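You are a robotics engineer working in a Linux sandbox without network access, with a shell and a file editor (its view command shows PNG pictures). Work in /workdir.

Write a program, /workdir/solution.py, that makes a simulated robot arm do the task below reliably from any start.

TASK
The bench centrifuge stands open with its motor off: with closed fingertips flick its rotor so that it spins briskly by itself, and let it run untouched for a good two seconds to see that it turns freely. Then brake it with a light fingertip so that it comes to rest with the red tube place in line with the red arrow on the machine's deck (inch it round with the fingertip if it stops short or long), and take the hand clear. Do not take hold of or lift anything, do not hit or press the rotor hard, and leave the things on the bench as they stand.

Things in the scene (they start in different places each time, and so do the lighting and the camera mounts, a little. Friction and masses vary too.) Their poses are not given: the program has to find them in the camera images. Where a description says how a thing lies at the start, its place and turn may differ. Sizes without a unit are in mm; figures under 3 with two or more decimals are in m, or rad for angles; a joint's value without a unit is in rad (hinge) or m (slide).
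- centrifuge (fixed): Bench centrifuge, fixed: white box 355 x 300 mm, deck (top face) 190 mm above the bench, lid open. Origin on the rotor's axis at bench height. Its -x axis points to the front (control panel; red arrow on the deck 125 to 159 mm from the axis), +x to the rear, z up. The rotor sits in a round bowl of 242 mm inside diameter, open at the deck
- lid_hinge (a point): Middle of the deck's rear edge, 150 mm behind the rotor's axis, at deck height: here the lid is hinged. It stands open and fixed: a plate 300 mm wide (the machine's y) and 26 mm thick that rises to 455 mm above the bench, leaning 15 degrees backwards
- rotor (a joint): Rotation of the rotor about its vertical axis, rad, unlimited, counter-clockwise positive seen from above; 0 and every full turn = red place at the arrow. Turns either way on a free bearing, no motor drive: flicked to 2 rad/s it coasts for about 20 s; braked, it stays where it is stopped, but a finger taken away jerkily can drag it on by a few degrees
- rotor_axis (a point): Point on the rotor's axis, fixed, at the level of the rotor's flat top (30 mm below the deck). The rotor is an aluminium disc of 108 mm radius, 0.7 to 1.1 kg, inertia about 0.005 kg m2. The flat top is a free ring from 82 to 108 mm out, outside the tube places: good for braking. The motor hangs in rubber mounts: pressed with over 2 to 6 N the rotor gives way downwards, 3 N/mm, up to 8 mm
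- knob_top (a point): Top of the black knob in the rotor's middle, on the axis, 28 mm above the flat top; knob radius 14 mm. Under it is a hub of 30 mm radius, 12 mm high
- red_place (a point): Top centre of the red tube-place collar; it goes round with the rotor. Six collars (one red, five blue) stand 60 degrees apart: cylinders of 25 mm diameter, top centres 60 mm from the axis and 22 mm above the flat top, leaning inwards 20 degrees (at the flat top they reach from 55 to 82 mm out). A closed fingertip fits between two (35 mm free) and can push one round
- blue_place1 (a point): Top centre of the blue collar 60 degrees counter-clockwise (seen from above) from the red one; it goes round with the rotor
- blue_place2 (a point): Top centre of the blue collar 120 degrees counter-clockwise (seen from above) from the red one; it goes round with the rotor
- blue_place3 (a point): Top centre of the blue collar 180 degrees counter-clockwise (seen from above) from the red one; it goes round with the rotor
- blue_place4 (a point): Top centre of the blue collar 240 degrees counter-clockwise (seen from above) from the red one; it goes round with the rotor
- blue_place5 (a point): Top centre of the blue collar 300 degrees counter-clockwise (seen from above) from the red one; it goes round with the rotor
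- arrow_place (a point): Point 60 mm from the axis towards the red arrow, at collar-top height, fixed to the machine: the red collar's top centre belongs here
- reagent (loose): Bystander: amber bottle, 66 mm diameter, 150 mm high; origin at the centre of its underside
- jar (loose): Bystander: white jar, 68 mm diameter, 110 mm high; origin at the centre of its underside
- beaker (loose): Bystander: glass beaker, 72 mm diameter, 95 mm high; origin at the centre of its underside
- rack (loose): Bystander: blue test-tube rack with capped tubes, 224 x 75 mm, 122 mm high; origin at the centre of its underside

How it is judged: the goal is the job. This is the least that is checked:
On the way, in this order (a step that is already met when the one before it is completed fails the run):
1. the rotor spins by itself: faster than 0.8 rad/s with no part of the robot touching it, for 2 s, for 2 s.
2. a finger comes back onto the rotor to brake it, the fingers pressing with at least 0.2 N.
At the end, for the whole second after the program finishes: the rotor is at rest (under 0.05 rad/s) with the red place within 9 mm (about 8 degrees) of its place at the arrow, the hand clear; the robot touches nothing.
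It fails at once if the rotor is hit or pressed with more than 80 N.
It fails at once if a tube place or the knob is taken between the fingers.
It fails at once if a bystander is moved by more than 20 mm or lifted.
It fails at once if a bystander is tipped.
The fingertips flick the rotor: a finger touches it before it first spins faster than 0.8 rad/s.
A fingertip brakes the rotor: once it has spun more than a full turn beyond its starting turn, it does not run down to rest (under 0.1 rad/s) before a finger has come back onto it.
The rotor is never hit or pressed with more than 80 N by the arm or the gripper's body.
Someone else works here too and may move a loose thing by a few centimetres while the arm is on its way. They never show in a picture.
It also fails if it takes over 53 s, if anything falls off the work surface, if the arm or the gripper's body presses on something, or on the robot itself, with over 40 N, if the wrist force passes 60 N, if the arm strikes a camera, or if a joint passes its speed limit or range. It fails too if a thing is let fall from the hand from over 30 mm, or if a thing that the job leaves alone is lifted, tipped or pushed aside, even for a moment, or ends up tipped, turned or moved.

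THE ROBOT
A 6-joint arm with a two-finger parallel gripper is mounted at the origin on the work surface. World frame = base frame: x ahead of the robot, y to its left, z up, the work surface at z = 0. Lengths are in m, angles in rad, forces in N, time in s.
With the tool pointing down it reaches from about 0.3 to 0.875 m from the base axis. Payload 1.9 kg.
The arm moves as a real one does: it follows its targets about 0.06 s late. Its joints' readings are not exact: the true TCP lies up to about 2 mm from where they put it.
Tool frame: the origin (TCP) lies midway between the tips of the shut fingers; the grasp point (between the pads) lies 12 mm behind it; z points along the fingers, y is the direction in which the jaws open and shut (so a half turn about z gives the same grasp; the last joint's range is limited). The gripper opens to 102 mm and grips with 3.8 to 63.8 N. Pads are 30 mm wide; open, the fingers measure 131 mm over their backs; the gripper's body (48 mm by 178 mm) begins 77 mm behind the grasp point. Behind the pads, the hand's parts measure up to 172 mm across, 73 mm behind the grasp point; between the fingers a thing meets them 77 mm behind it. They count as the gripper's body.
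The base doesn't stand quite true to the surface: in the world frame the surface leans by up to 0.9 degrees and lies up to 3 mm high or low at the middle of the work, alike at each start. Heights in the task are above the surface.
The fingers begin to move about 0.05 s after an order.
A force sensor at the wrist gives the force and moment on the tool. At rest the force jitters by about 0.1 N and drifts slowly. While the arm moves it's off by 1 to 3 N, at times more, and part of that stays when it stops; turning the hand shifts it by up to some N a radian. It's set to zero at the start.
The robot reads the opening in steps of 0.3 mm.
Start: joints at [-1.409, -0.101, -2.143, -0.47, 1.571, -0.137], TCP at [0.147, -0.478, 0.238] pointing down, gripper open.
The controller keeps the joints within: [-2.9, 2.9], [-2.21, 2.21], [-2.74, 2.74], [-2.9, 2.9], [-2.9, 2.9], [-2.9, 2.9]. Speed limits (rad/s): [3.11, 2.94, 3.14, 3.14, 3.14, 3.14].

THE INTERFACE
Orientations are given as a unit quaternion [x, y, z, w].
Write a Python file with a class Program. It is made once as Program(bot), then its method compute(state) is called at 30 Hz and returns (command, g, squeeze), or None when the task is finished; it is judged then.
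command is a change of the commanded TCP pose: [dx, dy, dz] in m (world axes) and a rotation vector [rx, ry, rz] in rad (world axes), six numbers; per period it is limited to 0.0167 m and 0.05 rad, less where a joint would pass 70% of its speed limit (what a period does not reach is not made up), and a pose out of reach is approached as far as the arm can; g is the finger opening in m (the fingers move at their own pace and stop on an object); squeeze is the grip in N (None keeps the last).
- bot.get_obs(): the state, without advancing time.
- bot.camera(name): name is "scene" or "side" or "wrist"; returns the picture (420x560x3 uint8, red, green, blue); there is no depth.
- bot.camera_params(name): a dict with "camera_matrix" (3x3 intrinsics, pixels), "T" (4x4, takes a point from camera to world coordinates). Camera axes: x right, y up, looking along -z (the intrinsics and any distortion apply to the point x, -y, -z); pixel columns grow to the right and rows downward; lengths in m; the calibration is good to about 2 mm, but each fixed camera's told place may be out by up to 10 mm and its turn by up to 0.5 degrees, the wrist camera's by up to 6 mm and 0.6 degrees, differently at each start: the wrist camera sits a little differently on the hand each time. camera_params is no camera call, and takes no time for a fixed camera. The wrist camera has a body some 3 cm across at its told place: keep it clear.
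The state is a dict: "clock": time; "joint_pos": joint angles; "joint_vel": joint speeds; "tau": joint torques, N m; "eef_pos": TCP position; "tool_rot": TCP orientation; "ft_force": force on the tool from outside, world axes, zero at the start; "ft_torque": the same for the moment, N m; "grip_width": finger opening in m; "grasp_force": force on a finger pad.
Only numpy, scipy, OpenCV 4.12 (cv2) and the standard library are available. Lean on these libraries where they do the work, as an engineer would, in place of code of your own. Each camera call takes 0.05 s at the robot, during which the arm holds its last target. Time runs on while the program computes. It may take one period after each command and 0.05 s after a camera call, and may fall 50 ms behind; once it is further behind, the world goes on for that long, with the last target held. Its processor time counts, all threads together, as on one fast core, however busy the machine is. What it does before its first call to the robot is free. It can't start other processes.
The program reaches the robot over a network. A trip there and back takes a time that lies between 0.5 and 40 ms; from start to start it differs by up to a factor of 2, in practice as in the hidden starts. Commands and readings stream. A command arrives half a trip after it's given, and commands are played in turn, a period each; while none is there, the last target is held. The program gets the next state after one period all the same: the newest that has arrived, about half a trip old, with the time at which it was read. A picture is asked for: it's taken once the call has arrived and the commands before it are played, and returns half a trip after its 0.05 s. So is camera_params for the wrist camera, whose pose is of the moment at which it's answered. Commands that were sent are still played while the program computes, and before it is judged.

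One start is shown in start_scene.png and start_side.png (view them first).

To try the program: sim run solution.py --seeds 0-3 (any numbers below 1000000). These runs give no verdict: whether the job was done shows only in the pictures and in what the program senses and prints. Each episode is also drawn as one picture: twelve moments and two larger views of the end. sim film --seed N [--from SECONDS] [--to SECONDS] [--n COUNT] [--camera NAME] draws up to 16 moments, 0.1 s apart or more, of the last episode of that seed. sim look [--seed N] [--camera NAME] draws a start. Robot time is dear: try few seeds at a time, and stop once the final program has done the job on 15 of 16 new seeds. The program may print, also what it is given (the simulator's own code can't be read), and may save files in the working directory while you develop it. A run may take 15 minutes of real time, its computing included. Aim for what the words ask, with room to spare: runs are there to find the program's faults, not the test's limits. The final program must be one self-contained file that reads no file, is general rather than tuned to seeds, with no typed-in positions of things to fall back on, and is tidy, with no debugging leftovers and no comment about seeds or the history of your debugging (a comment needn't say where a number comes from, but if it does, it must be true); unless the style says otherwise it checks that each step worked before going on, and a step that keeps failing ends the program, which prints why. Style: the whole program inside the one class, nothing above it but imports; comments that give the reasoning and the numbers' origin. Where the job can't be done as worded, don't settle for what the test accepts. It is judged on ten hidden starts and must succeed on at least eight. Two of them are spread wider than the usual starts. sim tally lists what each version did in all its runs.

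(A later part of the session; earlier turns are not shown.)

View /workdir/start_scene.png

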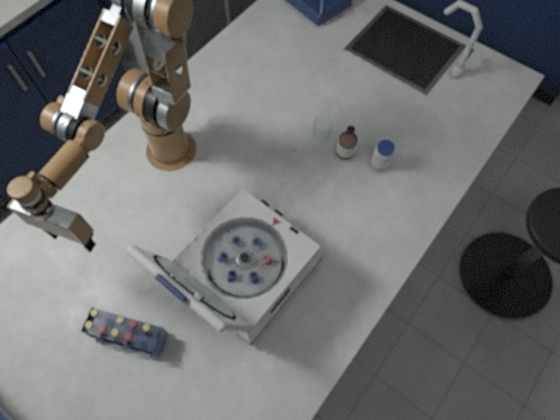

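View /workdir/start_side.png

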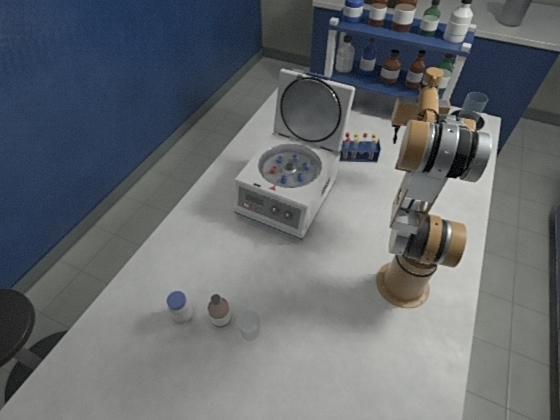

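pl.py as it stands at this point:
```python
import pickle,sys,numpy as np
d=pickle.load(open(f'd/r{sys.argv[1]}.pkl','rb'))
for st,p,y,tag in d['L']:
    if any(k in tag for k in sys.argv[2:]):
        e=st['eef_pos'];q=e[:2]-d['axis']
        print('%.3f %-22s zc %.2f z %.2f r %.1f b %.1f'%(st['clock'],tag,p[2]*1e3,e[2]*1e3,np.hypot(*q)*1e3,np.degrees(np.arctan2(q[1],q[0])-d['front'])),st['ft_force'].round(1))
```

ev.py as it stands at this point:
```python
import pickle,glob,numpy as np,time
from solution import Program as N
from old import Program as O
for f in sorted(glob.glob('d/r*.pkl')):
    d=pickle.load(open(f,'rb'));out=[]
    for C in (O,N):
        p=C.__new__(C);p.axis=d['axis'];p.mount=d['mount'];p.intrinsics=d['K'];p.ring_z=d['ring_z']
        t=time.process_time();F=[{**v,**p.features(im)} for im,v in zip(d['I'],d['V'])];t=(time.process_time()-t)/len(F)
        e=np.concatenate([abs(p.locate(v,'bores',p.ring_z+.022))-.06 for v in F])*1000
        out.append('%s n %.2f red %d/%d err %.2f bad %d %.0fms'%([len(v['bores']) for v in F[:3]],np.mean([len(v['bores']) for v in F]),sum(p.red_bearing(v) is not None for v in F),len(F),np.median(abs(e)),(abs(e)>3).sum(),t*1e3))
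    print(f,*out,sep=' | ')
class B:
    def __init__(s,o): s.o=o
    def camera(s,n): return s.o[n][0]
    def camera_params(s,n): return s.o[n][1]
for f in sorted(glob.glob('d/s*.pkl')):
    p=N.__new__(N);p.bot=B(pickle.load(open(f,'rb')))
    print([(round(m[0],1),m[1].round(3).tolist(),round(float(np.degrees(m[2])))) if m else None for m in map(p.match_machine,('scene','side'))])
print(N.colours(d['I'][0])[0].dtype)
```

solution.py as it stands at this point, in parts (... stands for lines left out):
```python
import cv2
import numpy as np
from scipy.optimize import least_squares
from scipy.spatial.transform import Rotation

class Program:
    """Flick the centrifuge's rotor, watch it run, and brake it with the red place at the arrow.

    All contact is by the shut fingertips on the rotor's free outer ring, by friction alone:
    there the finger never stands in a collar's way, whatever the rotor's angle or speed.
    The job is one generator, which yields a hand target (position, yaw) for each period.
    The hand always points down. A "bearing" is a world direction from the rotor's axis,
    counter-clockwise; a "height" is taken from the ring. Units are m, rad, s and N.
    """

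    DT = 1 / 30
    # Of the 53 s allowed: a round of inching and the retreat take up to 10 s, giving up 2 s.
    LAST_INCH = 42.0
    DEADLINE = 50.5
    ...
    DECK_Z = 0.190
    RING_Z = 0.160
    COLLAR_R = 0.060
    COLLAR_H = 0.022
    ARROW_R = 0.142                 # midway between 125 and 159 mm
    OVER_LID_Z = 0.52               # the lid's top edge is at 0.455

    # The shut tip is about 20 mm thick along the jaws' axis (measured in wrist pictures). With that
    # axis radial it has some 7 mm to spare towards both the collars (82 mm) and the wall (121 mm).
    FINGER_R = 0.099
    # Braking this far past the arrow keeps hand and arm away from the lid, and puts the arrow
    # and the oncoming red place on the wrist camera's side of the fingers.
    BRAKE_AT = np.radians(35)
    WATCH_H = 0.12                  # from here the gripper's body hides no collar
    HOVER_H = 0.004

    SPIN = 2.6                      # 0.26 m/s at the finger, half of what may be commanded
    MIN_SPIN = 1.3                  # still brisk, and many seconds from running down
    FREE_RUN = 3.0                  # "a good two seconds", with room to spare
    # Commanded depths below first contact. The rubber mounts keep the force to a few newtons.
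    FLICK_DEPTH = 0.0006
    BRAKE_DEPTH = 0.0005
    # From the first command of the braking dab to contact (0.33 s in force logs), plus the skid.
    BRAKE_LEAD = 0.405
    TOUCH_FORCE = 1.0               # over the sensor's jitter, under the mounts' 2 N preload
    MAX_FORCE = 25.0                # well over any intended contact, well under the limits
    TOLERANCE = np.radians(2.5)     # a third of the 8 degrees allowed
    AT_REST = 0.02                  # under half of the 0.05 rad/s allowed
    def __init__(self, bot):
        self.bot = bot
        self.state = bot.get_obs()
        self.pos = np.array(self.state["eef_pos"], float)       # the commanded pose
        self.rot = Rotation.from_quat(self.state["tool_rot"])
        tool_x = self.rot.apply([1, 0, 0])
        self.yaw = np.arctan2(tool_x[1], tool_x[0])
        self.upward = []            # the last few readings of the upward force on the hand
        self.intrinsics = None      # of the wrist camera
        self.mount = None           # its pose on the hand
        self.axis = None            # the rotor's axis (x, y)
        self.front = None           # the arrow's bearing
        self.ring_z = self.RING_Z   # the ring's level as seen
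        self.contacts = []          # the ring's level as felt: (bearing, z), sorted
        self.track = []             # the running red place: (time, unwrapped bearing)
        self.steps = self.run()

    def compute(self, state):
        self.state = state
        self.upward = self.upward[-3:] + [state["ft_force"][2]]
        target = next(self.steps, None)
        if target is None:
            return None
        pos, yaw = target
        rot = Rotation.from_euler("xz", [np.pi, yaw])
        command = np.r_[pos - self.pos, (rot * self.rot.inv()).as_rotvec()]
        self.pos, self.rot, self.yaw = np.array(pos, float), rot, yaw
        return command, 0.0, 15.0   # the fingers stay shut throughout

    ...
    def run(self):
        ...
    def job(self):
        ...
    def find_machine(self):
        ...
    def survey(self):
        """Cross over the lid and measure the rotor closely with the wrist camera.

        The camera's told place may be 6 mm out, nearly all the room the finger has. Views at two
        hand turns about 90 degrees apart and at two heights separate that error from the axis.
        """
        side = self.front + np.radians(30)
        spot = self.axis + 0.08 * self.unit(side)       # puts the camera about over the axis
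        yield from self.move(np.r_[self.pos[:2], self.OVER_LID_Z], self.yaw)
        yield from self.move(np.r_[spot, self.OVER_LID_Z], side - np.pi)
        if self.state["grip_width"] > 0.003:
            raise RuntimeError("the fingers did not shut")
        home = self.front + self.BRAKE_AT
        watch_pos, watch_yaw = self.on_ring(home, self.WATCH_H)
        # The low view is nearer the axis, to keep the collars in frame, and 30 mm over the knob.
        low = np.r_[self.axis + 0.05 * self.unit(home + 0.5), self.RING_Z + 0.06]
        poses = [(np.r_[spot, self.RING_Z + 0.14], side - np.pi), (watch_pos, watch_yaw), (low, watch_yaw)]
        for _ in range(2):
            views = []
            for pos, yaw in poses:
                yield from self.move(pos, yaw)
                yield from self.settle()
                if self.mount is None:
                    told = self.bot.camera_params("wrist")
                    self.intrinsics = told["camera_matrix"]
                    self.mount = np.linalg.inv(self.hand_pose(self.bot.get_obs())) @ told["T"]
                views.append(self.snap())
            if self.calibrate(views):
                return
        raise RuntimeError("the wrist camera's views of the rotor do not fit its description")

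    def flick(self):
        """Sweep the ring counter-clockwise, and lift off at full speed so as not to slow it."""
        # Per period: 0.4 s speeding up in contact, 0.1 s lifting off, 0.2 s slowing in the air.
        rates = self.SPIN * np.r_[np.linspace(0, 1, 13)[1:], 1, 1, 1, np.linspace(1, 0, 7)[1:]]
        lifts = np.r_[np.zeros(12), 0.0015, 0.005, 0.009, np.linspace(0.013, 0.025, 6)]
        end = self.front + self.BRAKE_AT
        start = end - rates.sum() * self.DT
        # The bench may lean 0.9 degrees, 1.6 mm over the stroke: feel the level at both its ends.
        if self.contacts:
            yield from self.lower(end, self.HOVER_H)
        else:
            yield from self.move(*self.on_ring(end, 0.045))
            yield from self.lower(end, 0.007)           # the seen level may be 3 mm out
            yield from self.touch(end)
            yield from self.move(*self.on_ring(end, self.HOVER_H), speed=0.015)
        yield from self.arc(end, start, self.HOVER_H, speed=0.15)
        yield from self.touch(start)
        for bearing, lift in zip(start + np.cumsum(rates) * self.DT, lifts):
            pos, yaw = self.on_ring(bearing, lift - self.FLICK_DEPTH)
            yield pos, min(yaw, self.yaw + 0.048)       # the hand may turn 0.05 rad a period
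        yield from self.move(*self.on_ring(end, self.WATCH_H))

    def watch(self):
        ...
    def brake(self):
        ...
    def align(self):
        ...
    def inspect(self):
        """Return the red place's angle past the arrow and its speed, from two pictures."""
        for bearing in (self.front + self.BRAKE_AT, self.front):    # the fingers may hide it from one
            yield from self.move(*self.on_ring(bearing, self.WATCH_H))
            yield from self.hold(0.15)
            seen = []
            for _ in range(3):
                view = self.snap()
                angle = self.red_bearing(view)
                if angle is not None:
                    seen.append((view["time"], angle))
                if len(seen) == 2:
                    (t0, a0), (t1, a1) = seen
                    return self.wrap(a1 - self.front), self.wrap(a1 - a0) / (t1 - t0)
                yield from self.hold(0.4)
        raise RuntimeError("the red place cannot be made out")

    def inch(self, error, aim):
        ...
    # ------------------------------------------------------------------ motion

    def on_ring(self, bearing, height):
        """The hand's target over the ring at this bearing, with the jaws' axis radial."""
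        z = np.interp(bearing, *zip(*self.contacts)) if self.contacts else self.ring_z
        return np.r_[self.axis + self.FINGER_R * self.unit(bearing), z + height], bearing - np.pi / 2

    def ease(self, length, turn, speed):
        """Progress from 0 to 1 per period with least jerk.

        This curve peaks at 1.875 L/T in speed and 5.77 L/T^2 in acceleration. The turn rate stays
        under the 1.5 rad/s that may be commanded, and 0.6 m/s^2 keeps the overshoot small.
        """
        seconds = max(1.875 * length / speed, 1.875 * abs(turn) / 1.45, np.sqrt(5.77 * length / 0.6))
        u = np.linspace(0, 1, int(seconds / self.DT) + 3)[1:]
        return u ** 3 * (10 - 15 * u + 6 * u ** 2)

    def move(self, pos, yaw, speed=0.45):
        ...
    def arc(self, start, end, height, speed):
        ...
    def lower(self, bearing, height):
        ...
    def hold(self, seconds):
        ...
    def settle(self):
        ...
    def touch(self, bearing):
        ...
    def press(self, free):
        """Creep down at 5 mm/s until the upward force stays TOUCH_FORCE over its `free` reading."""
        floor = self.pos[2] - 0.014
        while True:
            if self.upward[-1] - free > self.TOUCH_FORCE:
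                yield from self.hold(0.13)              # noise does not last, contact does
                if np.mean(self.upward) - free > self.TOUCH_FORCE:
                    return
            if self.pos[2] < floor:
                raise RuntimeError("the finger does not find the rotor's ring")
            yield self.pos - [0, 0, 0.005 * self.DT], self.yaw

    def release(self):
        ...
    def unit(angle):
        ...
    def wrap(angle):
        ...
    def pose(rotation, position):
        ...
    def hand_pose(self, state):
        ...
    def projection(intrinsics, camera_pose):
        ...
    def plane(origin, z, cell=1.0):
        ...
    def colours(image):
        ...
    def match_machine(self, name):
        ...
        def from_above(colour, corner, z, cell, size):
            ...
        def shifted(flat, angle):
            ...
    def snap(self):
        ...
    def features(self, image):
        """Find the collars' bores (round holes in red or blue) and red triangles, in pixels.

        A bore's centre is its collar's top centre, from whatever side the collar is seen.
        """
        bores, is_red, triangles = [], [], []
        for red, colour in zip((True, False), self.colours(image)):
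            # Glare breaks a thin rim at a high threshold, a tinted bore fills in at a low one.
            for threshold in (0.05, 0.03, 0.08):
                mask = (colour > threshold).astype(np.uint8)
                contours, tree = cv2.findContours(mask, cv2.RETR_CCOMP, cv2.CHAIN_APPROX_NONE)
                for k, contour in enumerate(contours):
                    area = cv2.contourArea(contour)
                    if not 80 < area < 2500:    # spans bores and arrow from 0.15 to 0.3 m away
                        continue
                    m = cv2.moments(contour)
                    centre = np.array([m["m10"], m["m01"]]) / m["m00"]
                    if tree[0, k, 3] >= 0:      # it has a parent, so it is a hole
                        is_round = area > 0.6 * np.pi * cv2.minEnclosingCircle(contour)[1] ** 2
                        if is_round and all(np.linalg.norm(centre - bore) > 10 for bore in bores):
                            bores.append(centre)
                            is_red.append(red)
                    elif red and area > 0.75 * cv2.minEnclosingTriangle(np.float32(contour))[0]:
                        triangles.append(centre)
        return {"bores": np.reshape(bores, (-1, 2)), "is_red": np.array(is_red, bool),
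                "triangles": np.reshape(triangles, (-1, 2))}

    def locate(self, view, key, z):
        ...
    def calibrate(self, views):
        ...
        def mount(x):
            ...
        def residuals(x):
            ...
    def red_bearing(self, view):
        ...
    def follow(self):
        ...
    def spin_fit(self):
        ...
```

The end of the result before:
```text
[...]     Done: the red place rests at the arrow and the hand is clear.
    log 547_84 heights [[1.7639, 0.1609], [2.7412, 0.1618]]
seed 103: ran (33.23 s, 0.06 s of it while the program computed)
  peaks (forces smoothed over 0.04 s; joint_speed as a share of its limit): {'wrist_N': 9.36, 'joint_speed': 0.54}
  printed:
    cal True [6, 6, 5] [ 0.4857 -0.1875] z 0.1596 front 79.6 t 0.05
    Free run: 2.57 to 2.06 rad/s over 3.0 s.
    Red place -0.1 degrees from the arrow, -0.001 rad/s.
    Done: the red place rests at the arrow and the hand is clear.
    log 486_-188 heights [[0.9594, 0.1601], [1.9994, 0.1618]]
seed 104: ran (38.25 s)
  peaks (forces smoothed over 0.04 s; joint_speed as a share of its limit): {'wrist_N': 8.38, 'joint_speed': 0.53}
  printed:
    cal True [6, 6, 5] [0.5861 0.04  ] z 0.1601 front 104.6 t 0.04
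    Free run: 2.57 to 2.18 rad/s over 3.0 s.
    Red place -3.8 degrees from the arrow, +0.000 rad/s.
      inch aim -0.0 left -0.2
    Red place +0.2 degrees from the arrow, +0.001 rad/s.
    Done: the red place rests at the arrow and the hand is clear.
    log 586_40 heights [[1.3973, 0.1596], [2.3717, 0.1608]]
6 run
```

```bash
cd /workdir; cat > k.py <<'E'
import pickle,glob,numpy as np,cv2
from scipy.optimize import least_squares
Q=[];P=[]
for f in glob.glob('d/r*.pkl'):
    for l in pickle.load(open(f,'rb'))['L'][::10]: Q.append(l[0]['joint_pos']);P.append(l[0]['eef_pos'])
Q=np.array(Q);P=np.array(P)
def fk(x,q):
    a=q[:,1];b=a-q[:,2]
    r=x[0]*np.sin(a)+x[1]*np.sin(b)+x[2];z=x[0]*np.cos(a)+x[1]*np.cos(b)+x[3]
    return np.c_[r*np.cos(q[:,0])-x[4]*np.sin(q[:,0]),r*np.sin(q[:,0])+x[4]*np.cos(q[:,0]),z]
r=least_squares(lambda x:(fk(x,Q)-P).ravel(),[.4,.4,.2,0,.07]);print(r.x,r.fun.std());x=r.x
log,V,c,f=pickle.load(open('d/p12.pkl','rb'));out=[]
o=pickle.load(open('d/s00.pkl','rb'))
for im,p,st in [(V[-1][3],V[-1][4],V[-1][2]),(*o['scene'],o['st']),(*o['side'],o['st'])]:
    im=cv2.resize(im,None,fx=2,fy=2);q=st['joint_pos'];a=q[1];b=a-q[2]
    Pm=p['camera_matrix']@np.diag([1,-1,-1])@np.linalg.inv(p['T'])[:3]
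    H=.27
    pts=[(0,0,H),(x[0]*np.sin(a),0,H+x[0]*np.cos(a))];pts.append((pts[1][0]+x[1]*np.sin(b),0,pts[1][2]+x[1]*np.cos(b)))
    pts+=[(pts[2][0],x[4],pts[2][2]),(pts[2][0]+x[2],x[4],pts[2][2]),(pts[2][0]+x[2],x[4],pts[2][2]-H+x[3])]
    uv=[]
    for R,l,z in pts:
        w=Pm@[R*np.cos(q[0])-l*np.sin(q[0]),R*np.sin(q[0])+l*np.cos(q[0]),z,1];uv.append(2*w[:2]/w[2])
    cv2.polylines(im,[np.int32(uv)],False,(0,255,0),2);out.append(im)
cv2.imwrite('m.png',np.hstack([out[0][100:700,450:1120],out[1][0:600,0:500],out[2][50:650,650:1120]])[...,::-1])
E
python3 k.py; python3 pl.py 547_84 flick | sed -n '28,75p' | awk 'NR%3==0'
```

View /workdir/m.png

```text
[0.35590708 0.359349   0.2113929  0.04759805 0.06836521] 0.00046219636329024706
11.258 /flick/move            zc 192.00 z 200.09 r 98.3 b 34.4 [0.  0.2 0.4]
11.358 /flick/move            zc 182.24 z 192.43 r 98.3 b 34.6 [0.2 0.6 0.6]
11.458 /flick/move            zc 173.87 z 181.12 r 99.0 b 34.8 [0.1 1.4 0.1]
11.558 /flick/move            zc 169.92 z 171.52 r 99.7 b 35.0 [ 0.8  0.8 -0.5]
11.658 /flick/move            zc 169.50 z 167.47 r 99.8 b 35.1 [ 0.3  0.2 -0.4]
11.758 /flick/move            zc 167.64 z 168.30 r 99.2 b 34.9 [-0.  -0.4  0. ]
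11.858 /flick/move            zc 164.53 z 168.74 r 98.1 b 34.6 [-0.2  0.4  0.3]
11.958 /flick/move            zc 163.55 z 165.20 r 98.6 b 34.7 [ 0.7  0.5 -0.9]
12.058 /flick/touch           zc 163.55 z 162.57 r 99.4 b 34.9 [-0.1  0.1 -0.5]
12.158 /flick/touch           zc 163.55 z 162.69 r 99.2 b 34.9 [ 0.  -0.2  0.1]
12.258 /flick/touch           zc 163.55 z 162.84 r 99.2 b 34.9 [-0.1 -0.1 -0. ]
12.358 /flick/touch/press     zc 163.05 z 163.00 r 99.1 b 34.9 [ 0.  -0.4 -0.2]
12.458 /flick/touch/press     zc 162.55 z 163.39 r 98.7 b 34.8 [-0.  -0.1  0.1]
12.558 /flick/touch/press     zc 162.05 z 163.14 r 98.5 b 34.7 [-0.  -0.4  0.2]
12.658 /flick/touch/press     zc 161.55 z 162.21 r 98.7 b 34.8 [-0.3  0.1  0.2]
12.758 /flick/touch/press     zc 161.22 z 161.45 r 98.8 b 34.8 [-0.6 -0.5  2.1]
```

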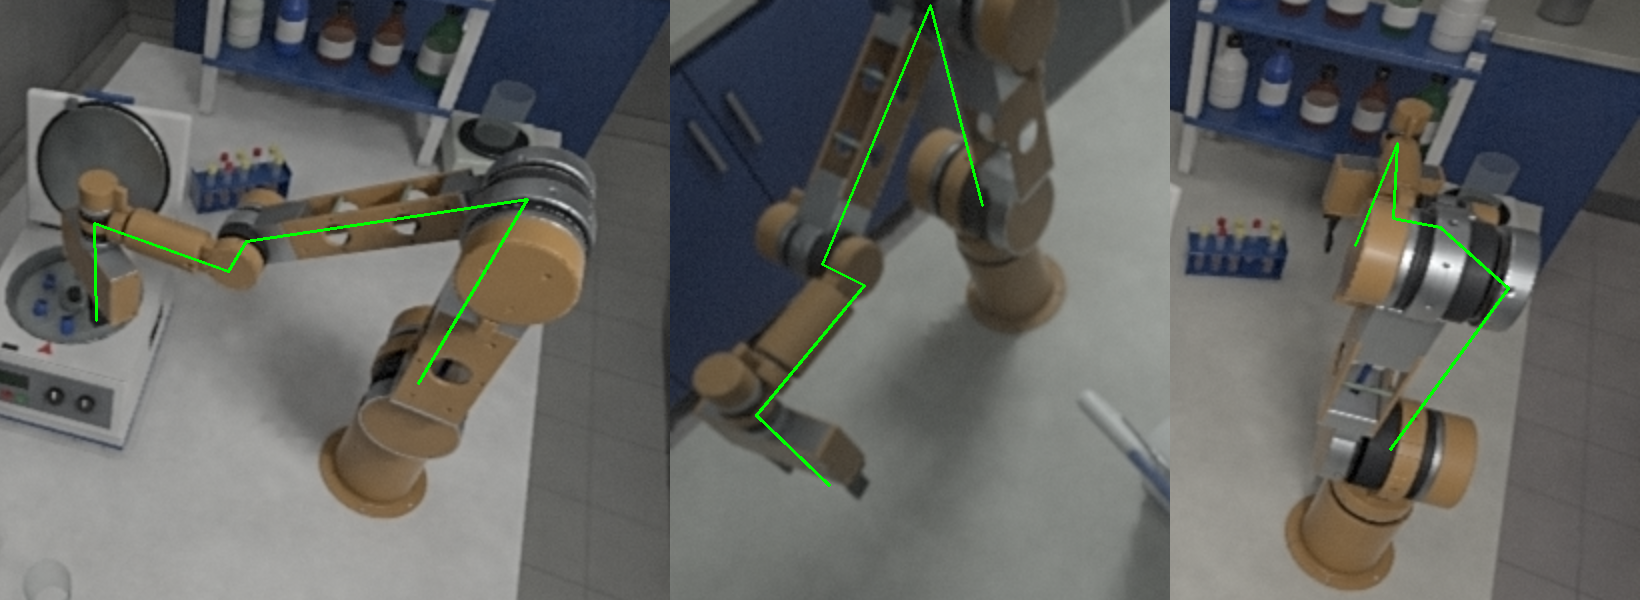

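```bash
cd /workdir; cat > cl.py <<'E'
import numpy as np
u=lambda a:np.array([np.cos(a),np.sin(a)])
def lid(c,f):
    s,y,t=np.meshgrid(np.linspace(0,.275,24),np.linspace(-.15,.15,25),[-.013,.013,.026])
    x=.15+s*np.sin(.262)+t;z=.19+s*np.cos(.262)
    xy=c-x.reshape(-1,1)*u(f)+y.reshape(-1,1)*u(f+np.pi/2)
    return np.c_[xy,z.ravel()]
def seg(P,a,b):
    d=b-a;t=np.clip((P-a)@d/(d@d),0,1);return np.linalg.norm(P-a-t[:,None]*d,axis=1).min()
def clear(P,tcp):
    rho=np.hypot(*tcp[:2]);R=np.sqrt(rho**2-.068**2);q=np.arctan2(tcp[1],tcp[0])-np.arctan2(.068,R)
    W=lambda r,l,z:np.r_[r*u(q)+l*u(q+np.pi/2),z]
    r4=R-.211;z=tcp[2]+.25;dz=z-.30;D=np.hypot(r4,dz);e=np.arctan2(dz,r4)+np.arccos(D/.715)
    el=W(.356*np.cos(e),-.02,.30+.356*np.sin(e))
    return min(seg(P,W(r4,-.065,z),W(r4,.07,z))-.048,seg(P,W(r4,-.02,z),el)-.045,seg(P,W(r4,.068,z),W(R,.068,z))-.045)
for D in (.5,.58,.66):
  for rel in (45,50,55,64,75,90):
    c=np.array([D,0]);f=np.radians(rel);P=lid(c,f)
    row=[clear(P,np.r_[c+.099*u(f+np.radians(b)),.16]) for b in (-25,-10,5,20,35,50,65,80,95)]
    row+=[clear(P,np.r_[c+r*u(f+np.radians(b)),z]) for r,b,z in((.05,64,.22),(.099,35,.21),(.08,30,.30))]
    print(D,rel,(np.array(row)*1000).round().astype(int))
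E
python3 cl.py; sim film --seed 11 --from 12 --to 18 --n 4 --camera side
```

```text
0.5 45 [ -3   1  -1  -5 -18 -34 -46 -47 -32 -33  -5  52]
0.5 50 [  2   7   6  -1 -13 -30 -42 -29 -16 -33   0  54]
0.5 55 [  9  13  12   5  -8 -22 -21  -4   7 -32   5  57]
0.5 64 [25 28 27 19 13 14 23 36 49  1 25 66]
0.5 75 [49 52 52 53 58 65 76 86 94 52 68 95]
0.5 90 [ 92 100 108 117 127 138 148 155 136 120 137 151]
0.58 45 [-11  -8  -8  -7 -17 -33 -45 -46 -32 -33  -4  52]
0.58 50 [  0   5   6  -1 -13 -30 -41 -28 -16 -33   0  54]
0.58 55 [  9  13  12   5  -7 -21 -19  -4   6 -33   6  57]
0.58 64 [25 28 27 20 15 15 23 35 46 -1 26 67]
0.58 75 [49 53 54 55 59 67 75 84 90 49 70 95]
0.58 90 [ 93 102 110 119 128 138 146 150 136 116 138 151]
0.66 45 [-25 -21 -15 -10 -17 -33 -44 -46 -32 -33  -4  52]
0.66 50 [-11  -1   6  -1 -13 -29 -40 -27 -17 -33   0  54]
0.66 55 [  8  13  12   6  -6 -20 -18  -4   5 -33   7  57]
0.66 64 [24 29 28 21 16 17 24 34 44 -2 28 67]
0.66 75 [49 54 55 57 61 67 75 82 87 47 71 95]
0.66 90 [ 94 103 112 120 129 137 144 147 136 114 139 152]
picture: /workdir/pics/part_0_11.png
```

View /workdir/pics/part_0_11.png

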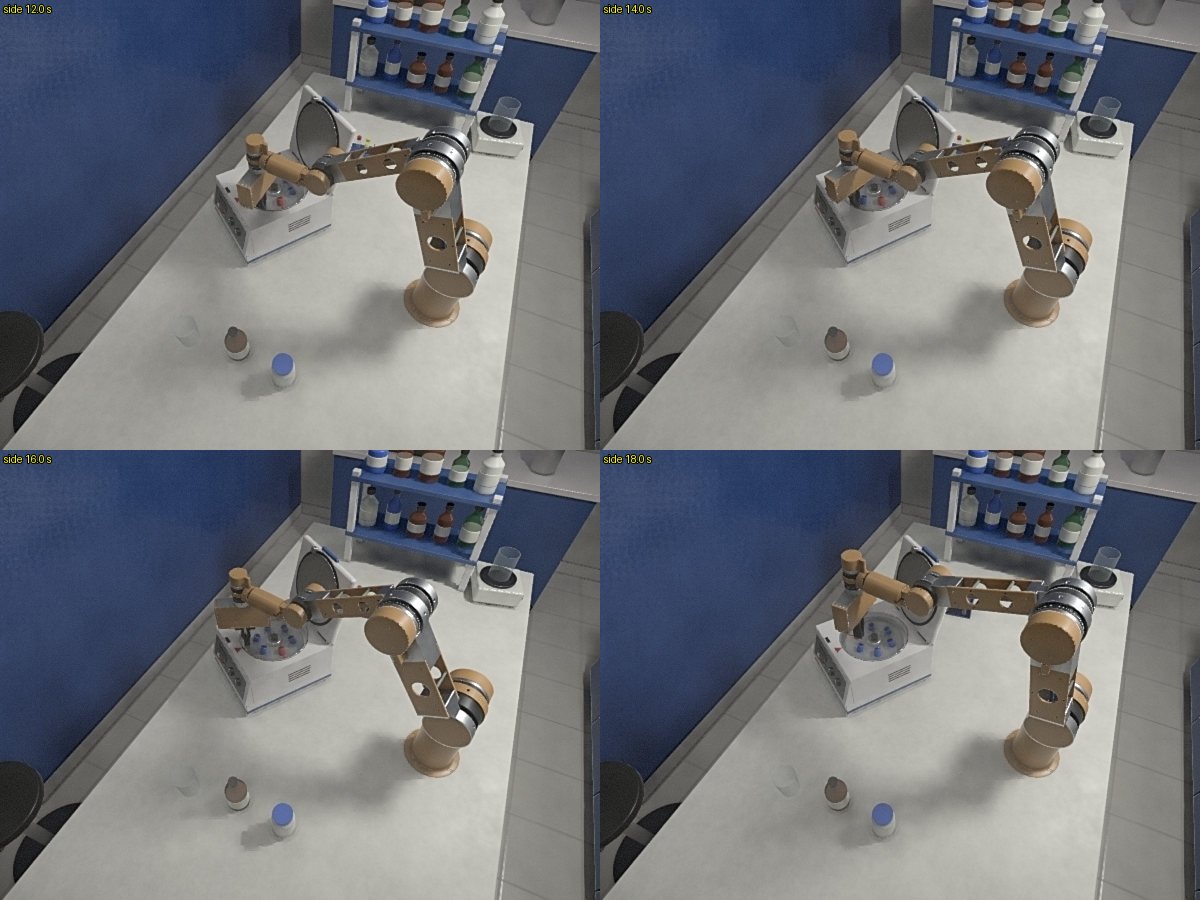

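```bash
cd /workdir; cp solution.py upright.py; python3 - <<'E'
s=open('solution.py').read()
def rep(a,b):
    global s
    assert s.count(a)==1,a
    s=s.replace(a,b)
rep('''    The hand always points down. A "bearing"''','''    The hand points down, but for a small lean. A "bearing"''')
rep('''is a world direction from the rotor's axis,
    counter-clockwise; a "height" is taken from the ring. Units are m, rad, s and N.''','''is a world direction from the
    rotor's axis, counter-clockwise; a "height" is taken from the ring. Units: m, rad, s, N.''')
a=s.index("    # The shut tip is about");b=s.index("    # Braking this far")
s=s[:a]+'''    # The arm's wrist motor passes the lid's edge. Leaning the hand outwards moves the wrist,
    # about 0.25 m above the tip, some 40 mm further from it.
    LEAN = np.radians(10)
    # The shut tip is about 20 mm thick along the jaws' axis (measured in wrist pictures). With that
    # axis radial, its lowest, outer edge lands on the ring (82 to 108 mm), and the leaning finger
    # has 5 mm or more to spare towards both the collars and the bowl's wall (121 mm).
    FINGER_R = 0.0965
'''+s[b:]
rep('''        self.upward = []  ''','''        self.lean = 0.0
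        self.upward = []  ''')
rep("[np.pi, yaw])","[np.pi - self.lean, yaw])")
rep('''        yield from self.move(np.r_[spot, self.OVER_LID_Z], side - np.pi)
''','''        for target in self.move(np.r_[spot, self.OVER_LID_Z], side - np.pi):
            self.lean = min(self.lean + 0.005, self.LEAN)       # taken on gradually on the way
            yield target
''')
a=s.index("        watch_pos, watch_yaw =");b=s.index("        for _ in range(2):\n            views")
s=s[:a]+'''        poses = [(np.r_[spot, self.RING_Z + 0.14], side - np.pi),
                 self.on_ring(home, self.WATCH_H), self.on_ring(home, 0.055)]
'''+s[b:]
rep('''            yield from self.move(*self.on_ring(end, 0.045))
            yield from self.lower(end, 0.007)           # the seen level may be 3 mm out
''','''            # The seen level may be out by 6 mm (camera) plus 2 mm (arm); the tip's edge is 2 mm low.
            yield from self.lower(end, 0.012)
''')
rep("floor = self.pos[2] - 0.014","floor = self.pos[2] - 0.02")
rep("# 0.26 m/s at the finger","# 0.25 m/s at the finger")
open('solution.py','w').write(s)
E
cat solution.py wrap.txt > dev.py; sim run dev.py --seeds 11,102,103 | grep -v drawn
```

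```text
seed 11: ran (30.68 s, 0.12 s of it while the program computed)
  peaks (forces smoothed over 0.04 s; joint_speed as a share of its limit): {'wrist_N': 5.92, 'joint_speed': 0.46}
  printed:
    cal True [6, 5, 4] [ 0.6458 -0.1125] z 0.1573 front 54.4 t 0.10
    Free run: 2.71 to 2.33 rad/s over 3.0 s.
    Red place -0.4 degrees from the arrow, -0.003 rad/s.
    Done: the red place rests at the arrow and the hand is clear.
    log 646_-113 heights [[0.5207, 0.1586], [1.5607, 0.1601]]
seed 102: ran (33.01 s, 0.07 s of it while the program computed)
  peaks (forces smoothed over 0.04 s; joint_speed as a share of its limit): {'wrist_N': 7.55, 'joint_speed': 0.59}
  printed:
    cal True [6, 5, 4] [0.5473 0.0845] z 0.1564 front 125.7 t 0.05
    Free run: 2.54 to 2.11 rad/s over 3.0 s.
    Red place -1.9 degrees from the arrow, -0.002 rad/s.
    Done: the red place rests at the arrow and the hand is clear.
    log 547_85 heights [[1.7656, 0.1624], [2.8056, 0.1633]]
seed 103: ran (33.01 s, 0.14 s of it while the program computed)
  peaks (forces smoothed over 0.04 s; joint_speed as a share of its limit): {'wrist_N': 8.17, 'joint_speed': 0.54}
  printed:
    cal True [6, 5, 5] [ 0.4858 -0.1875] z 0.1599 front 79.5 t 0.05
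    Free run: 2.59 to 2.07 rad/s over 3.0 s.
    Red place +0.3 degrees from the arrow, -0.003 rad/s.
    Done: the red place rests at the arrow and the hand is clear.
    log 486_-188 heights [[0.9583, 0.1616], [1.9983, 0.1631]]
3 run
```

```bash
cd /workdir; python3 pl.py 486_-188 flick | awk '$2=="/flick"'; python3 pl.py 547_85 brake | awk '$2=="/brake"' | tail -24;  python3 - <<'E'
import pickle,cv2,numpy as np
ims=[]
for n in ['547_85','646_-113']:
    d=pickle.load(open(f'd/r{n}.pkl','rb'))
    ims.append(np.hstack([d['I'][0],d['I'][-3],d['I'][-1]]))
cv2.imwrite('m.png',np.vstack(ims)[...,::-1])
E
sim film --seed 11 --from 12 --to 25 --n 9 --camera side
```

View /workdir/m.png

```text
16.392 /flick                 zc 160.99 z 161.34 r 96.6 b -24.9 [-0.3 -0.3  2.7]
16.425 /flick                 zc 161.01 z 161.35 r 96.6 b -24.9 [-0.2 -0.3  2.9]
16.458 /flick                 zc 161.05 z 161.30 r 96.6 b -24.9 [ 0.1 -0.1  4.8]
16.492 /flick                 zc 161.09 z 161.24 r 96.6 b -24.7 [2.  1.4 6.3]
16.525 /flick                 zc 161.14 z 161.15 r 96.6 b -24.0 [2.6 2.  6.5]
16.558 /flick                 zc 161.20 z 161.01 r 96.6 b -22.8 [2.7 2.6 6.4]
16.592 /flick                 zc 161.27 z 160.92 r 96.6 b -21.1 [2.4 3.4 6.9]
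16.625 /flick                 zc 161.36 z 160.88 r 96.6 b -18.9 [3.2 5.8 5.5]
16.658 /flick                 zc 161.45 z 160.92 r 96.6 b -16.3 [2.1 5.5 5.4]
16.692 /flick                 zc 161.56 z 160.97 r 96.5 b -13.2 [2.9 4.4 5.5]
16.725 /flick                 zc 161.67 z 161.01 r 96.5 b -9.7 [1.2 2.9 5.4]
16.758 /flick                 zc 161.80 z 161.09 r 96.3 b -5.8 [4.  2.4 6. ]
16.792 /flick                 zc 163.42 z 161.21 r 96.2 b -1.5 [ 3.1 -0.7  5.2]
16.825 /flick                 zc 167.05 z 161.40 r 96.2 b 3.3 [ 1.7 -1.2  7.3]
16.858 /flick                 zc 171.17 z 161.67 r 96.3 b 8.4 [-1.3 -0.9  4.9]
16.892 /flick                 zc 175.27 z 162.42 r 96.9 b 14.0 [-2.3  0.3 -1. ]
16.925 /flick                 zc 177.76 z 163.99 r 98.2 b 19.6 [-2.1  2.1 -2.1]
16.958 /flick                 zc 180.22 z 167.39 r 98.8 b 24.5 [-4.   1.7 -3.1]
16.992 /flick                 zc 182.66 z 172.33 r 98.7 b 28.2 [-5.8  3.1 -0.1]
17.025 /flick                 zc 185.08 z 177.56 r 98.0 b 31.0 [-2.6  1.2  0.3]
17.058 /flick                 zc 187.48 z 181.98 r 97.3 b 33.1 [-3.3  0.8  0.1]
26.433 /brake                 zc 167.27 z 167.10 r 96.4 b 34.9 [ 0.3  0.2 -0.1]
26.467 /brake                 zc 166.71 z 167.11 r 96.4 b 34.9 [ 0.2  0.1 -0.1]
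26.500 /brake                 zc 166.14 z 167.09 r 96.4 b 34.9 [ 0.2  0.3 -0.3]
26.533 /brake                 zc 165.58 z 167.33 r 96.2 b 34.9 [ 0.2  0.1 -0. ]
26.567 /brake                 zc 165.02 z 167.55 r 95.8 b 34.8 [ 0.2 -0.2  0.2]
26.600 /brake                 zc 164.46 z 167.53 r 95.5 b 34.7 [ 0.3 -0.7  0.7]
26.633 /brake                 zc 163.89 z 167.12 r 95.3 b 34.6 [ 0.2 -0.5  0.9]
26.667 /brake                 zc 163.33 z 166.37 r 95.4 b 34.6 [-0.2 -0.1  0.6]
26.700 /brake                 zc 162.77 z 165.46 r 95.5 b 34.7 [ 0.4  0.1 -0.1]
26.733 /brake                 zc 162.77 z 164.47 r 95.8 b 34.8 [ 0.1  0.2 -1. ]
26.767 /brake                 zc 162.77 z 163.56 r 95.9 b 34.8 [ 0.3 -0.6 -0.2]
26.800 /brake                 zc 162.77 z 162.84 r 96.0 b 35.0 [-3.7 -7.   6.4]
26.833 /brake                 zc 162.77 z 162.61 r 96.0 b 34.9 [-2.4 -0.5  5.4]
26.867 /brake                 zc 162.77 z 162.63 r 96.0 b 34.9 [-2.5  0.8  5.1]
26.900 /brake                 zc 162.77 z 162.66 r 96.0 b 34.9 [-2.5  0.6  4.9]
27.067 /brake                 zc 162.77 z 162.86 r 96.0 b 34.9 [-2.6  0.8  4.4]
27.100 /brake                 zc 162.77 z 162.92 r 96.0 b 34.8 [-2.4  0.7  4.4]
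27.133 /brake                 zc 162.77 z 162.92 r 96.0 b 34.9 [-2.3  0.7  4.3]
27.167 /brake                 zc 162.77 z 162.94 r 96.0 b 34.9 [-2.   0.7  4.4]
27.200 /brake                 zc 162.77 z 162.96 r 96.0 b 34.9 [-1.8  0.7  4.3]
27.233 /brake                 zc 162.77 z 162.96 r 96.0 b 34.9 [-1.7  0.7  4.2]
27.267 /brake                 zc 162.77 z 162.96 r 96.0 b 34.9 [-1.7  0.5  4.3]
27.300 /brake                 zc 162.77 z 162.93 r 96.1 b 34.9 [-1.5  0.5  4.5]
27.333 /brake                 zc 162.77 z 162.96 r 96.0 b 34.9 [-1.3  0.4  4.4]
picture: /workdir/pics/part_1_11.png
```

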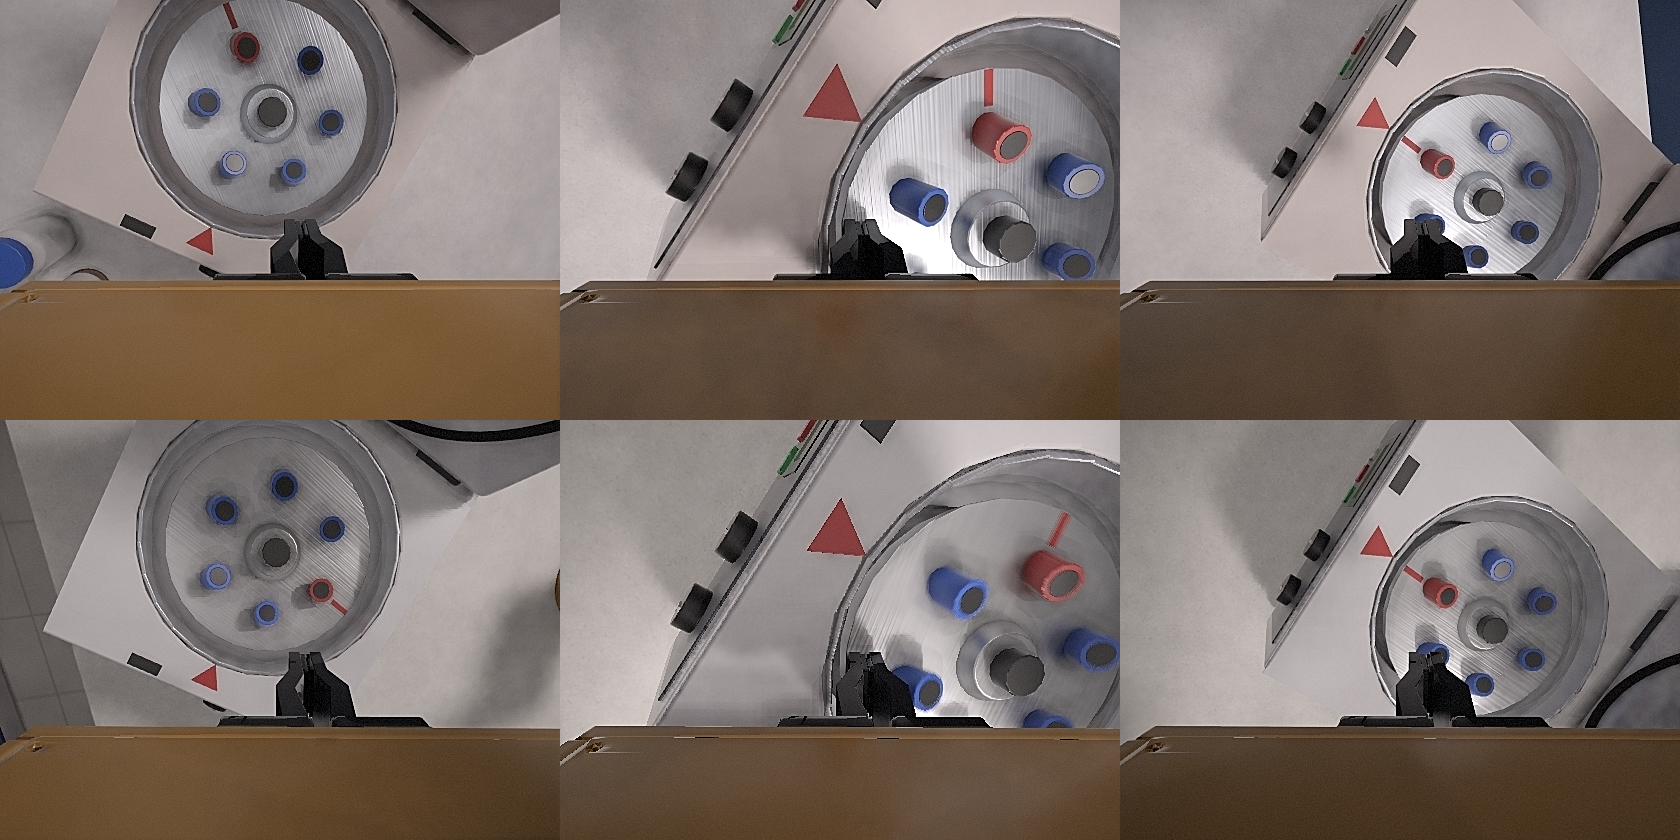

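```bash
cd /workdir; python3 - <<'E'
s=open('solution.py').read()
def rep(a,b):
    global s
    assert s.count(a)==1,a
    s=s.replace(a,b)
rep('''        side = self.front + np.radians(30)
        spot = self.axis + 0.08 * self.unit(side)       # puts the camera about over the axis
''','''        over, over_yaw = self.overview()
''')
rep("self.move(np.r_[spot, self.OVER_LID_Z], side - np.pi)","self.move(np.r_[over[:2], self.OVER_LID_Z], over_yaw)")
rep('''        poses = [(np.r_[spot, self.RING_Z + 0.14], side - np.pi),
                 self.on_ring(home, self.WATCH_H), self.on_ring(home, 0.055)]
''','''        poses = [(over, over_yaw), self.on_ring(home, self.WATCH_H), self.on_ring(home, 0.055)]
''')
rep('''        for bearing in (self.front + self.BRAKE_AT, self.front):    # the fingers may hide it from one
            yield from self.move(*self.on_ring(bearing, self.WATCH_H))
''','''        # Look from straight above the braking spot; should the fingers hide it, from the overview.
        for pos, yaw in (self.on_ring(self.front + self.BRAKE_AT, self.WATCH_H), self.overview()):
            yield from self.move(pos, yaw)
''')
rep('''    def ease(self''','''    def overview(self):
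        """The hand's target that puts the camera about over the axis, with all six collars in view."""
        bearing = self.front + np.radians(30)
        return np.r_[self.axis + 0.08 * self.unit(bearing), self.ring_z + 0.14], bearing - np.pi

    def ease(self''')
rep("# from here the gripper's body hides no collar","# high enough to see most of the rotor past the gripper's body")
open('solution.py','w').write(s)
E
(cat solution.py wrap.txt; echo "Program.BRAKE_LEAD=-0.15") > devA.py; (cat solution.py wrap.txt; echo "Program.BRAKE_LEAD=1.2") > devB.py; sim run devA.py --seeds 102 | grep -v drawn;  sim run devB.py --seeds 11 | grep -v drawn
```

```text
seed 102: ran (39.44 s)
  peaks (forces smoothed over 0.04 s; joint_speed as a share of its limit): {'wrist_N': 7.55, 'joint_speed': 0.59}
  printed:
    cal True [6, 5, 4] [0.5473 0.0845] z 0.1564 front 125.7 t 0.08
    Free run: 2.54 to 2.11 rad/s over 3.0 s.
    Red place +53.3 degrees from the arrow, +0.000 rad/s.
      inch aim -0.0 left None
    Red place +0.4 degrees from the arrow, -0.001 rad/s.
    Done: the red place rests at the arrow and the hand is clear.
    log 547_85 heights [[1.7656, 0.1624], [2.8056, 0.1633]]
1 run
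seed 11: ran (51.92 s, 0.13 s of it while the program computed)
  peaks (forces smoothed over 0.04 s; joint_speed as a share of its limit): {'wrist_N': 5.92, 'joint_speed': 0.46}
  printed:
    cal True [6, 5, 4] [ 0.6458 -0.1125] z 0.1573 front 54.4 t 0.11
    Free run: 2.71 to 2.33 rad/s over 3.0 s.
    Red place -75.9 degrees from the arrow, -0.001 rad/s.
      inch aim -0.0 left None
    Red place -15.2 degrees from the arrow, +0.001 rad/s.
      inch aim -0.0 left None
    Red place -0.6 degrees from the arrow, -0.001 rad/s.
    Done: the red place rests at the arrow and the hand is clear.
    log 646_-113 heights [[0.5135, 0.1586], [1.2948, 0.1598], [1.5607, 0.1601]]
1 run
```

```bash
cd /workdir; python3 - <<'E'
import pickle,cv2,numpy as np
from solution import Program as P
ims=[];ms=[]
for n,ks in [('547_85',[-3]),('646_-113',[-6,-3])]:
  d=pickle.load(open(f'd/r{n}.pkl','rb'))
  p=P.__new__(P);p.axis=d['axis'];p.mount=d['mount'];p.intrinsics=d['K'];p.ring_z=d['ring_z']
  for k in ks:
    im=d['I'][k];v=d['V'][k];r,b=P.colours(im);im=im.copy();print(v['time'],v['is_red'],abs(p.locate(v,'bores',p.ring_z+.022)))
    for q in v['bores']: cv2.circle(im,tuple(int(x) for x in q),2,(0,255,0),-1)
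    ims.append(im);ms.append(np.dstack([np.clip(r*1500,0,255),((r>.05)|(b>.05))*90,np.clip(b*1500,0,255)]).astype(np.uint8))
cv2.imwrite('m.png',np.vstack([np.hstack(ims),np.hstack(ms)])[...,::-1])
last=None
for st,_,_,t in d['L']:
    t='/'.join(t.split('/')[:3])
    if t!=last and st['clock']>27: print(round(st['clock'],1),t,end='; ')
    last=t
E
```

View /workdir/m.png

```text
33.0 [False False False] [0.05943723 0.06140704 0.06046181]
40.5 [ True False False False False] [0.06002169 0.06056456 0.05973124 0.06018687 0.05971045]
45.725 [False] [0.06003797]
27.2 /brake/press; 27.4 /brake; 27.7 /brake/release; 29.0 /inspect/move; 30.1 /inspect; 30.6 /inch/move; 33.0 /inch/touch; 34.4 /inch/arc; 37.1 /inch; 37.4 /inch/release; 38.8 /inch/move; 39.4 /inspect/move; 40.3 /inspect; 40.9 /inch/move; 42.9 /inch/touch; 44.2 /inch/arc; 44.9 /inch; 45.2 /inch/arc; 45.4 /inch; 45.7 /inch/release; 47.0 /inch/move; 47.7 /inspect/move; 48.6 /inspect; 49.2 /move; 50.3 ;
```

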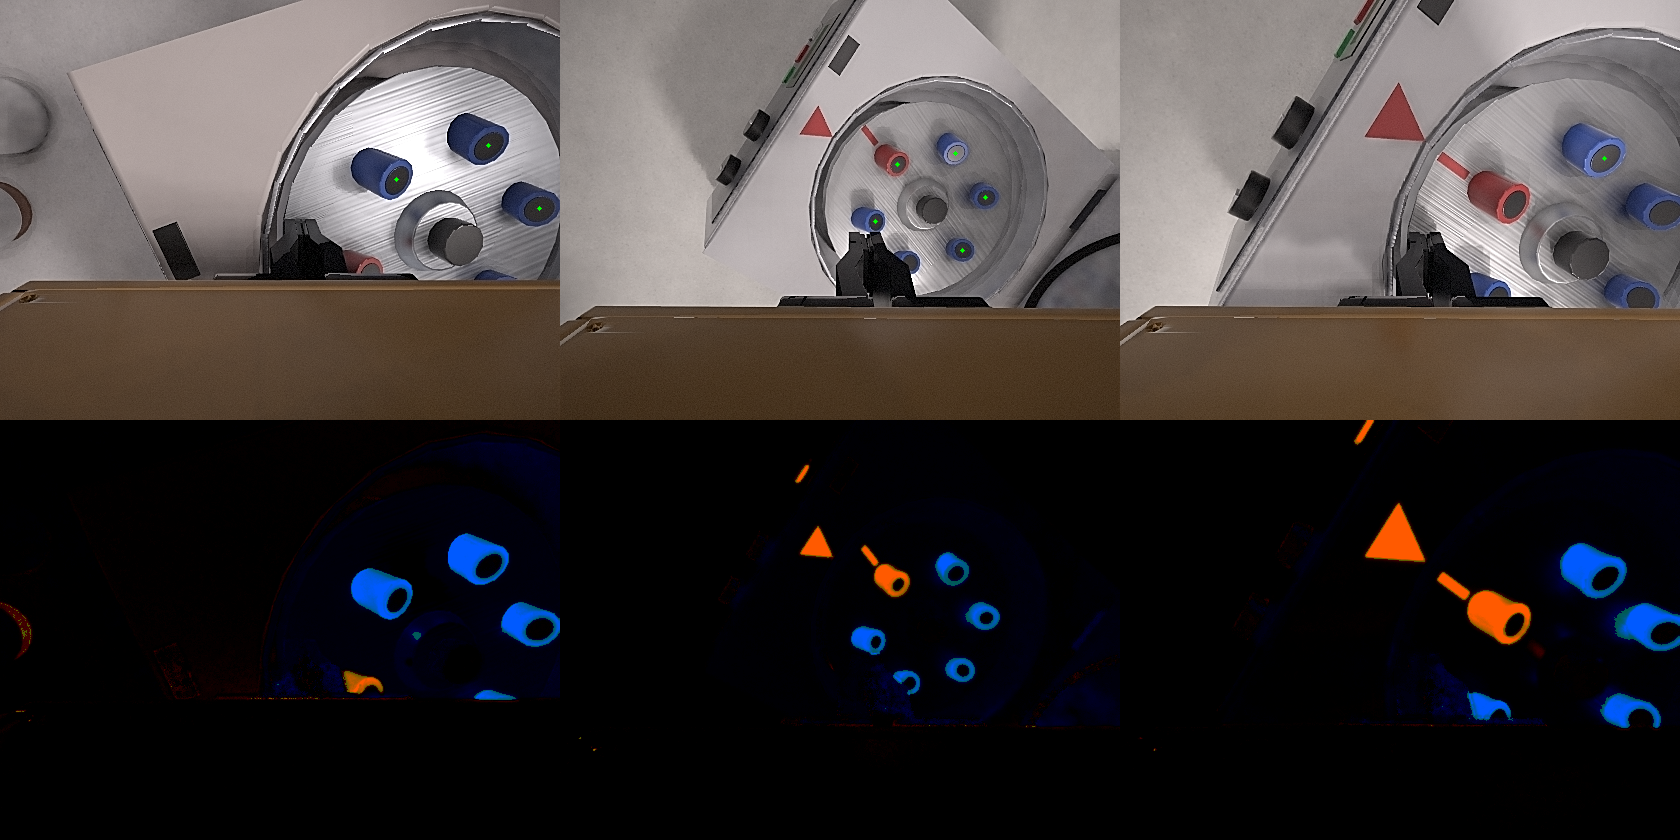

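```bash
cd /workdir; cp solution.py old.py; python3 - <<'E'
s=open('solution.py').read()
a='''                        is_round = area > 0.6 * np.pi'''
assert a in s
s=s.replace(a,'''                        # Seen aslant, a bore is an ellipse down to about half as wide as long.
                        is_round = area > 0.45 * np.pi''')
open('solution.py','w').write(s)
E
python3 ev.py | grep pkl; sim run solution.py --seeds 2000-2007
```

```text
d/r486_-188.pkl | [6, 5, 5] n 4.21 red 61/80 err 0.28 bad 0 23ms | [6, 5, 5] n 4.31 red 61/80 err 0.30 bad 0 24ms
d/r533_64.pkl | [6, 6, 5] n 4.04 red 50/80 err 0.17 bad 0 26ms | [6, 6, 5] n 4.06 red 50/80 err 0.17 bad 2 26ms
d/r547_84.pkl | [6, 6, 4] n 5.67 red 45/45 err 0.15 bad 0 23ms | [6, 6, 4] n 5.69 red 45/45 err 0.15 bad 0 21ms
d/r547_85.pkl | [6, 5, 4] n 4.81 red 45/47 err 0.16 bad 0 21ms | [6, 5, 4] n 4.83 red 45/47 err 0.16 bad 0 20ms
d/r559_-63.pkl | [6, 6, 4] n 5.95 red 41/41 err 0.27 bad 0 21ms | [6, 6, 4] n 5.95 red 41/41 err 0.27 bad 0 23ms
d/r564_-46.pkl | [6, 4, 4] n 4.10 red 46/70 err 0.24 bad 0 19ms | [6, 4, 4] n 4.10 red 46/70 err 0.24 bad 0 19ms
d/r582_-55.pkl | [6, 6, 5] n 5.02 red 42/55 err 0.15 bad 0 21ms | [6, 6, 5] n 5.02 red 42/55 err 0.15 bad 0 22ms
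d/r586_40.pkl | [6, 6, 5] n 5.64 red 45/47 err 0.12 bad 0 18ms | [6, 6, 5] n 5.64 red 45/47 err 0.12 bad 0 22ms
d/r589_-21.pkl | [6, 6, 5] n 5.07 red 44/56 err 0.19 bad 0 22ms | [6, 6, 5] n 5.07 red 44/56 err 0.19 bad 0 21ms
d/r596_46.pkl | [6, 6, 4] n 4.98 red 41/53 err 0.20 bad 0 18ms | [6, 6, 4] n 5.00 red 41/53 err 0.20 bad 0 18ms
d/r612_46.pkl | [6, 6, 3] n 5.00 red 0/6 err 14.60 bad 26 19ms | [6, 6, 3] n 5.00 red 0/6 err 14.60 bad 26 21ms
d/r618_26.pkl | [6, 6, 4] n 4.11 red 45/71 err 0.18 bad 0 22ms | [6, 6, 4] n 4.11 red 45/71 err 0.18 bad 0 22ms
d/r621_-33.pkl | [6, 6, 4] n 4.68 red 46/62 err 0.22 bad 0 21ms | [6, 6, 4] n 4.68 red 46/62 err 0.22 bad 0 22ms
d/r646_-113.pkl | [6, 5, 4] n 4.35 red 66/83 err 0.28 bad 0 22ms | [6, 5, 4] n 4.40 red 68/83 err 0.29 bad 2 22ms
seed 2000: ran (33.63 s)
  peaks (forces smoothed over 0.04 s; joint_speed as a share of its limit): {'wrist_N': 7.7, 'joint_speed': 0.49}
  printed:
    Free run: 2.66 to 2.17 rad/s over 3.0 s.
    Red place -0.8 degrees from the arrow, +0.002 rad/s.
    Done: the red place rests at the arrow and the hand is clear.
seed 2001: ran (30.6 s, 0.05 s of it while the program computed)
  peaks (forces smoothed over 0.04 s; joint_speed as a share of its limit): {'wrist_N': 7.19, 'joint_speed': 0.67}
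  printed:
    Free run: 2.37 to 1.93 rad/s over 3.0 s.
    Red place -1.7 degrees from the arrow, -0.001 rad/s.
    Done: the red place rests at the arrow and the hand is clear.
seed 2002: ran (34.14 s)
  peaks (forces smoothed over 0.04 s; joint_speed as a share of its limit): {'wrist_N': 8.39, 'joint_speed': 0.48}
  printed:
    Free run: 2.64 to 2.14 rad/s over 3.0 s.
    Red place +0.9 degrees from the arrow, -0.004 rad/s.
    Done: the red place rests at the arrow and the hand is clear.
seed 2003: ran (33.22 s)
  peaks (forces smoothed over 0.04 s; joint_speed as a share of its limit): {'wrist_N': 8.41, 'joint_speed': 0.54}
  printed:
    Free run: 2.49 to 1.99 rad/s over 3.0 s.
    Red place +0.6 degrees from the arrow, +0.000 rad/s.
    Done: the red place rests at the arrow and the hand is clear.
seed 2004: ran (37.08 s, 0.06 s of it while the program computed)
  peaks (forces smoothed over 0.04 s; joint_speed as a share of its limit): {'wrist_N': 8.7, 'joint_speed': 0.57}
  printed:
    Free run: 2.50 to 1.98 rad/s over 3.0 s.
    Red place -3.2 degrees from the arrow, -0.004 rad/s.
    Red place +0.0 degrees from the arrow, -0.001 rad/s.
    Done: the red place rests at the arrow and the hand is clear.
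seed 2005: ran (32.13 s)
  peaks (forces smoothed over 0.04 s; joint_speed as a share of its limit): {'wrist_N': 6.36, 'joint_speed': 0.6}
  printed:
    Free run: 2.45 to 2.05 rad/s over 3.0 s.
    Red place -0.6 degrees from the arrow, +0.000 rad/s.
    Done: the red place rests at the arrow and the hand is clear.
seed 2006: ran (37.94 s)
  peaks (forces smoothed over 0.04 s; joint_speed as a share of its limit): {'wrist_N': 7.46, 'joint_speed': 0.49}
  printed:
    Free run: 2.71 to 2.35 rad/s over 3.0 s.
    Red place -2.7 degrees from the arrow, -0.000 rad/s.
    Red place +0.2 degrees from the arrow, +0.001 rad/s.
    Done: the red place rests at the arrow and the hand is clear.
seed 2007: ran (38.08 s, 0.05 s of it while the program computed)
  peaks (forces smoothed over 0.04 s; joint_speed as a share of its limit): {'wrist_N': 6.53, 'joint_speed': 0.63}
  printed:
    Free run: 2.52 to 2.11 rad/s over 2.9 s.
    Red place -5.0 degrees from the arrow, -0.006 rad/s.
    Red place -0.5 degrees from the arrow, -0.001 rad/s.
    Done: the red place rests at the arrow and the hand is clear.
seed 2000 drawn, picture: /workdir/pics/film_41_2000.png
seed 2001 drawn, picture: /workdir/pics/film_41_2001.png
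seed 2002 drawn, picture: /workdir/pics/film_41_2002.png
seed 2003 drawn, picture: /workdir/pics/film_41_2003.png
seed 2004 drawn, picture: /workdir/pics/film_41_2004.png
seed 2005 drawn, picture: /workdir/pics/film_41_2005.png
seed 2006 drawn, picture: /workdir/pics/film_41_2006.png
seed 2007 drawn, picture: /workdir/pics/film_41_2007.png
8 run
```

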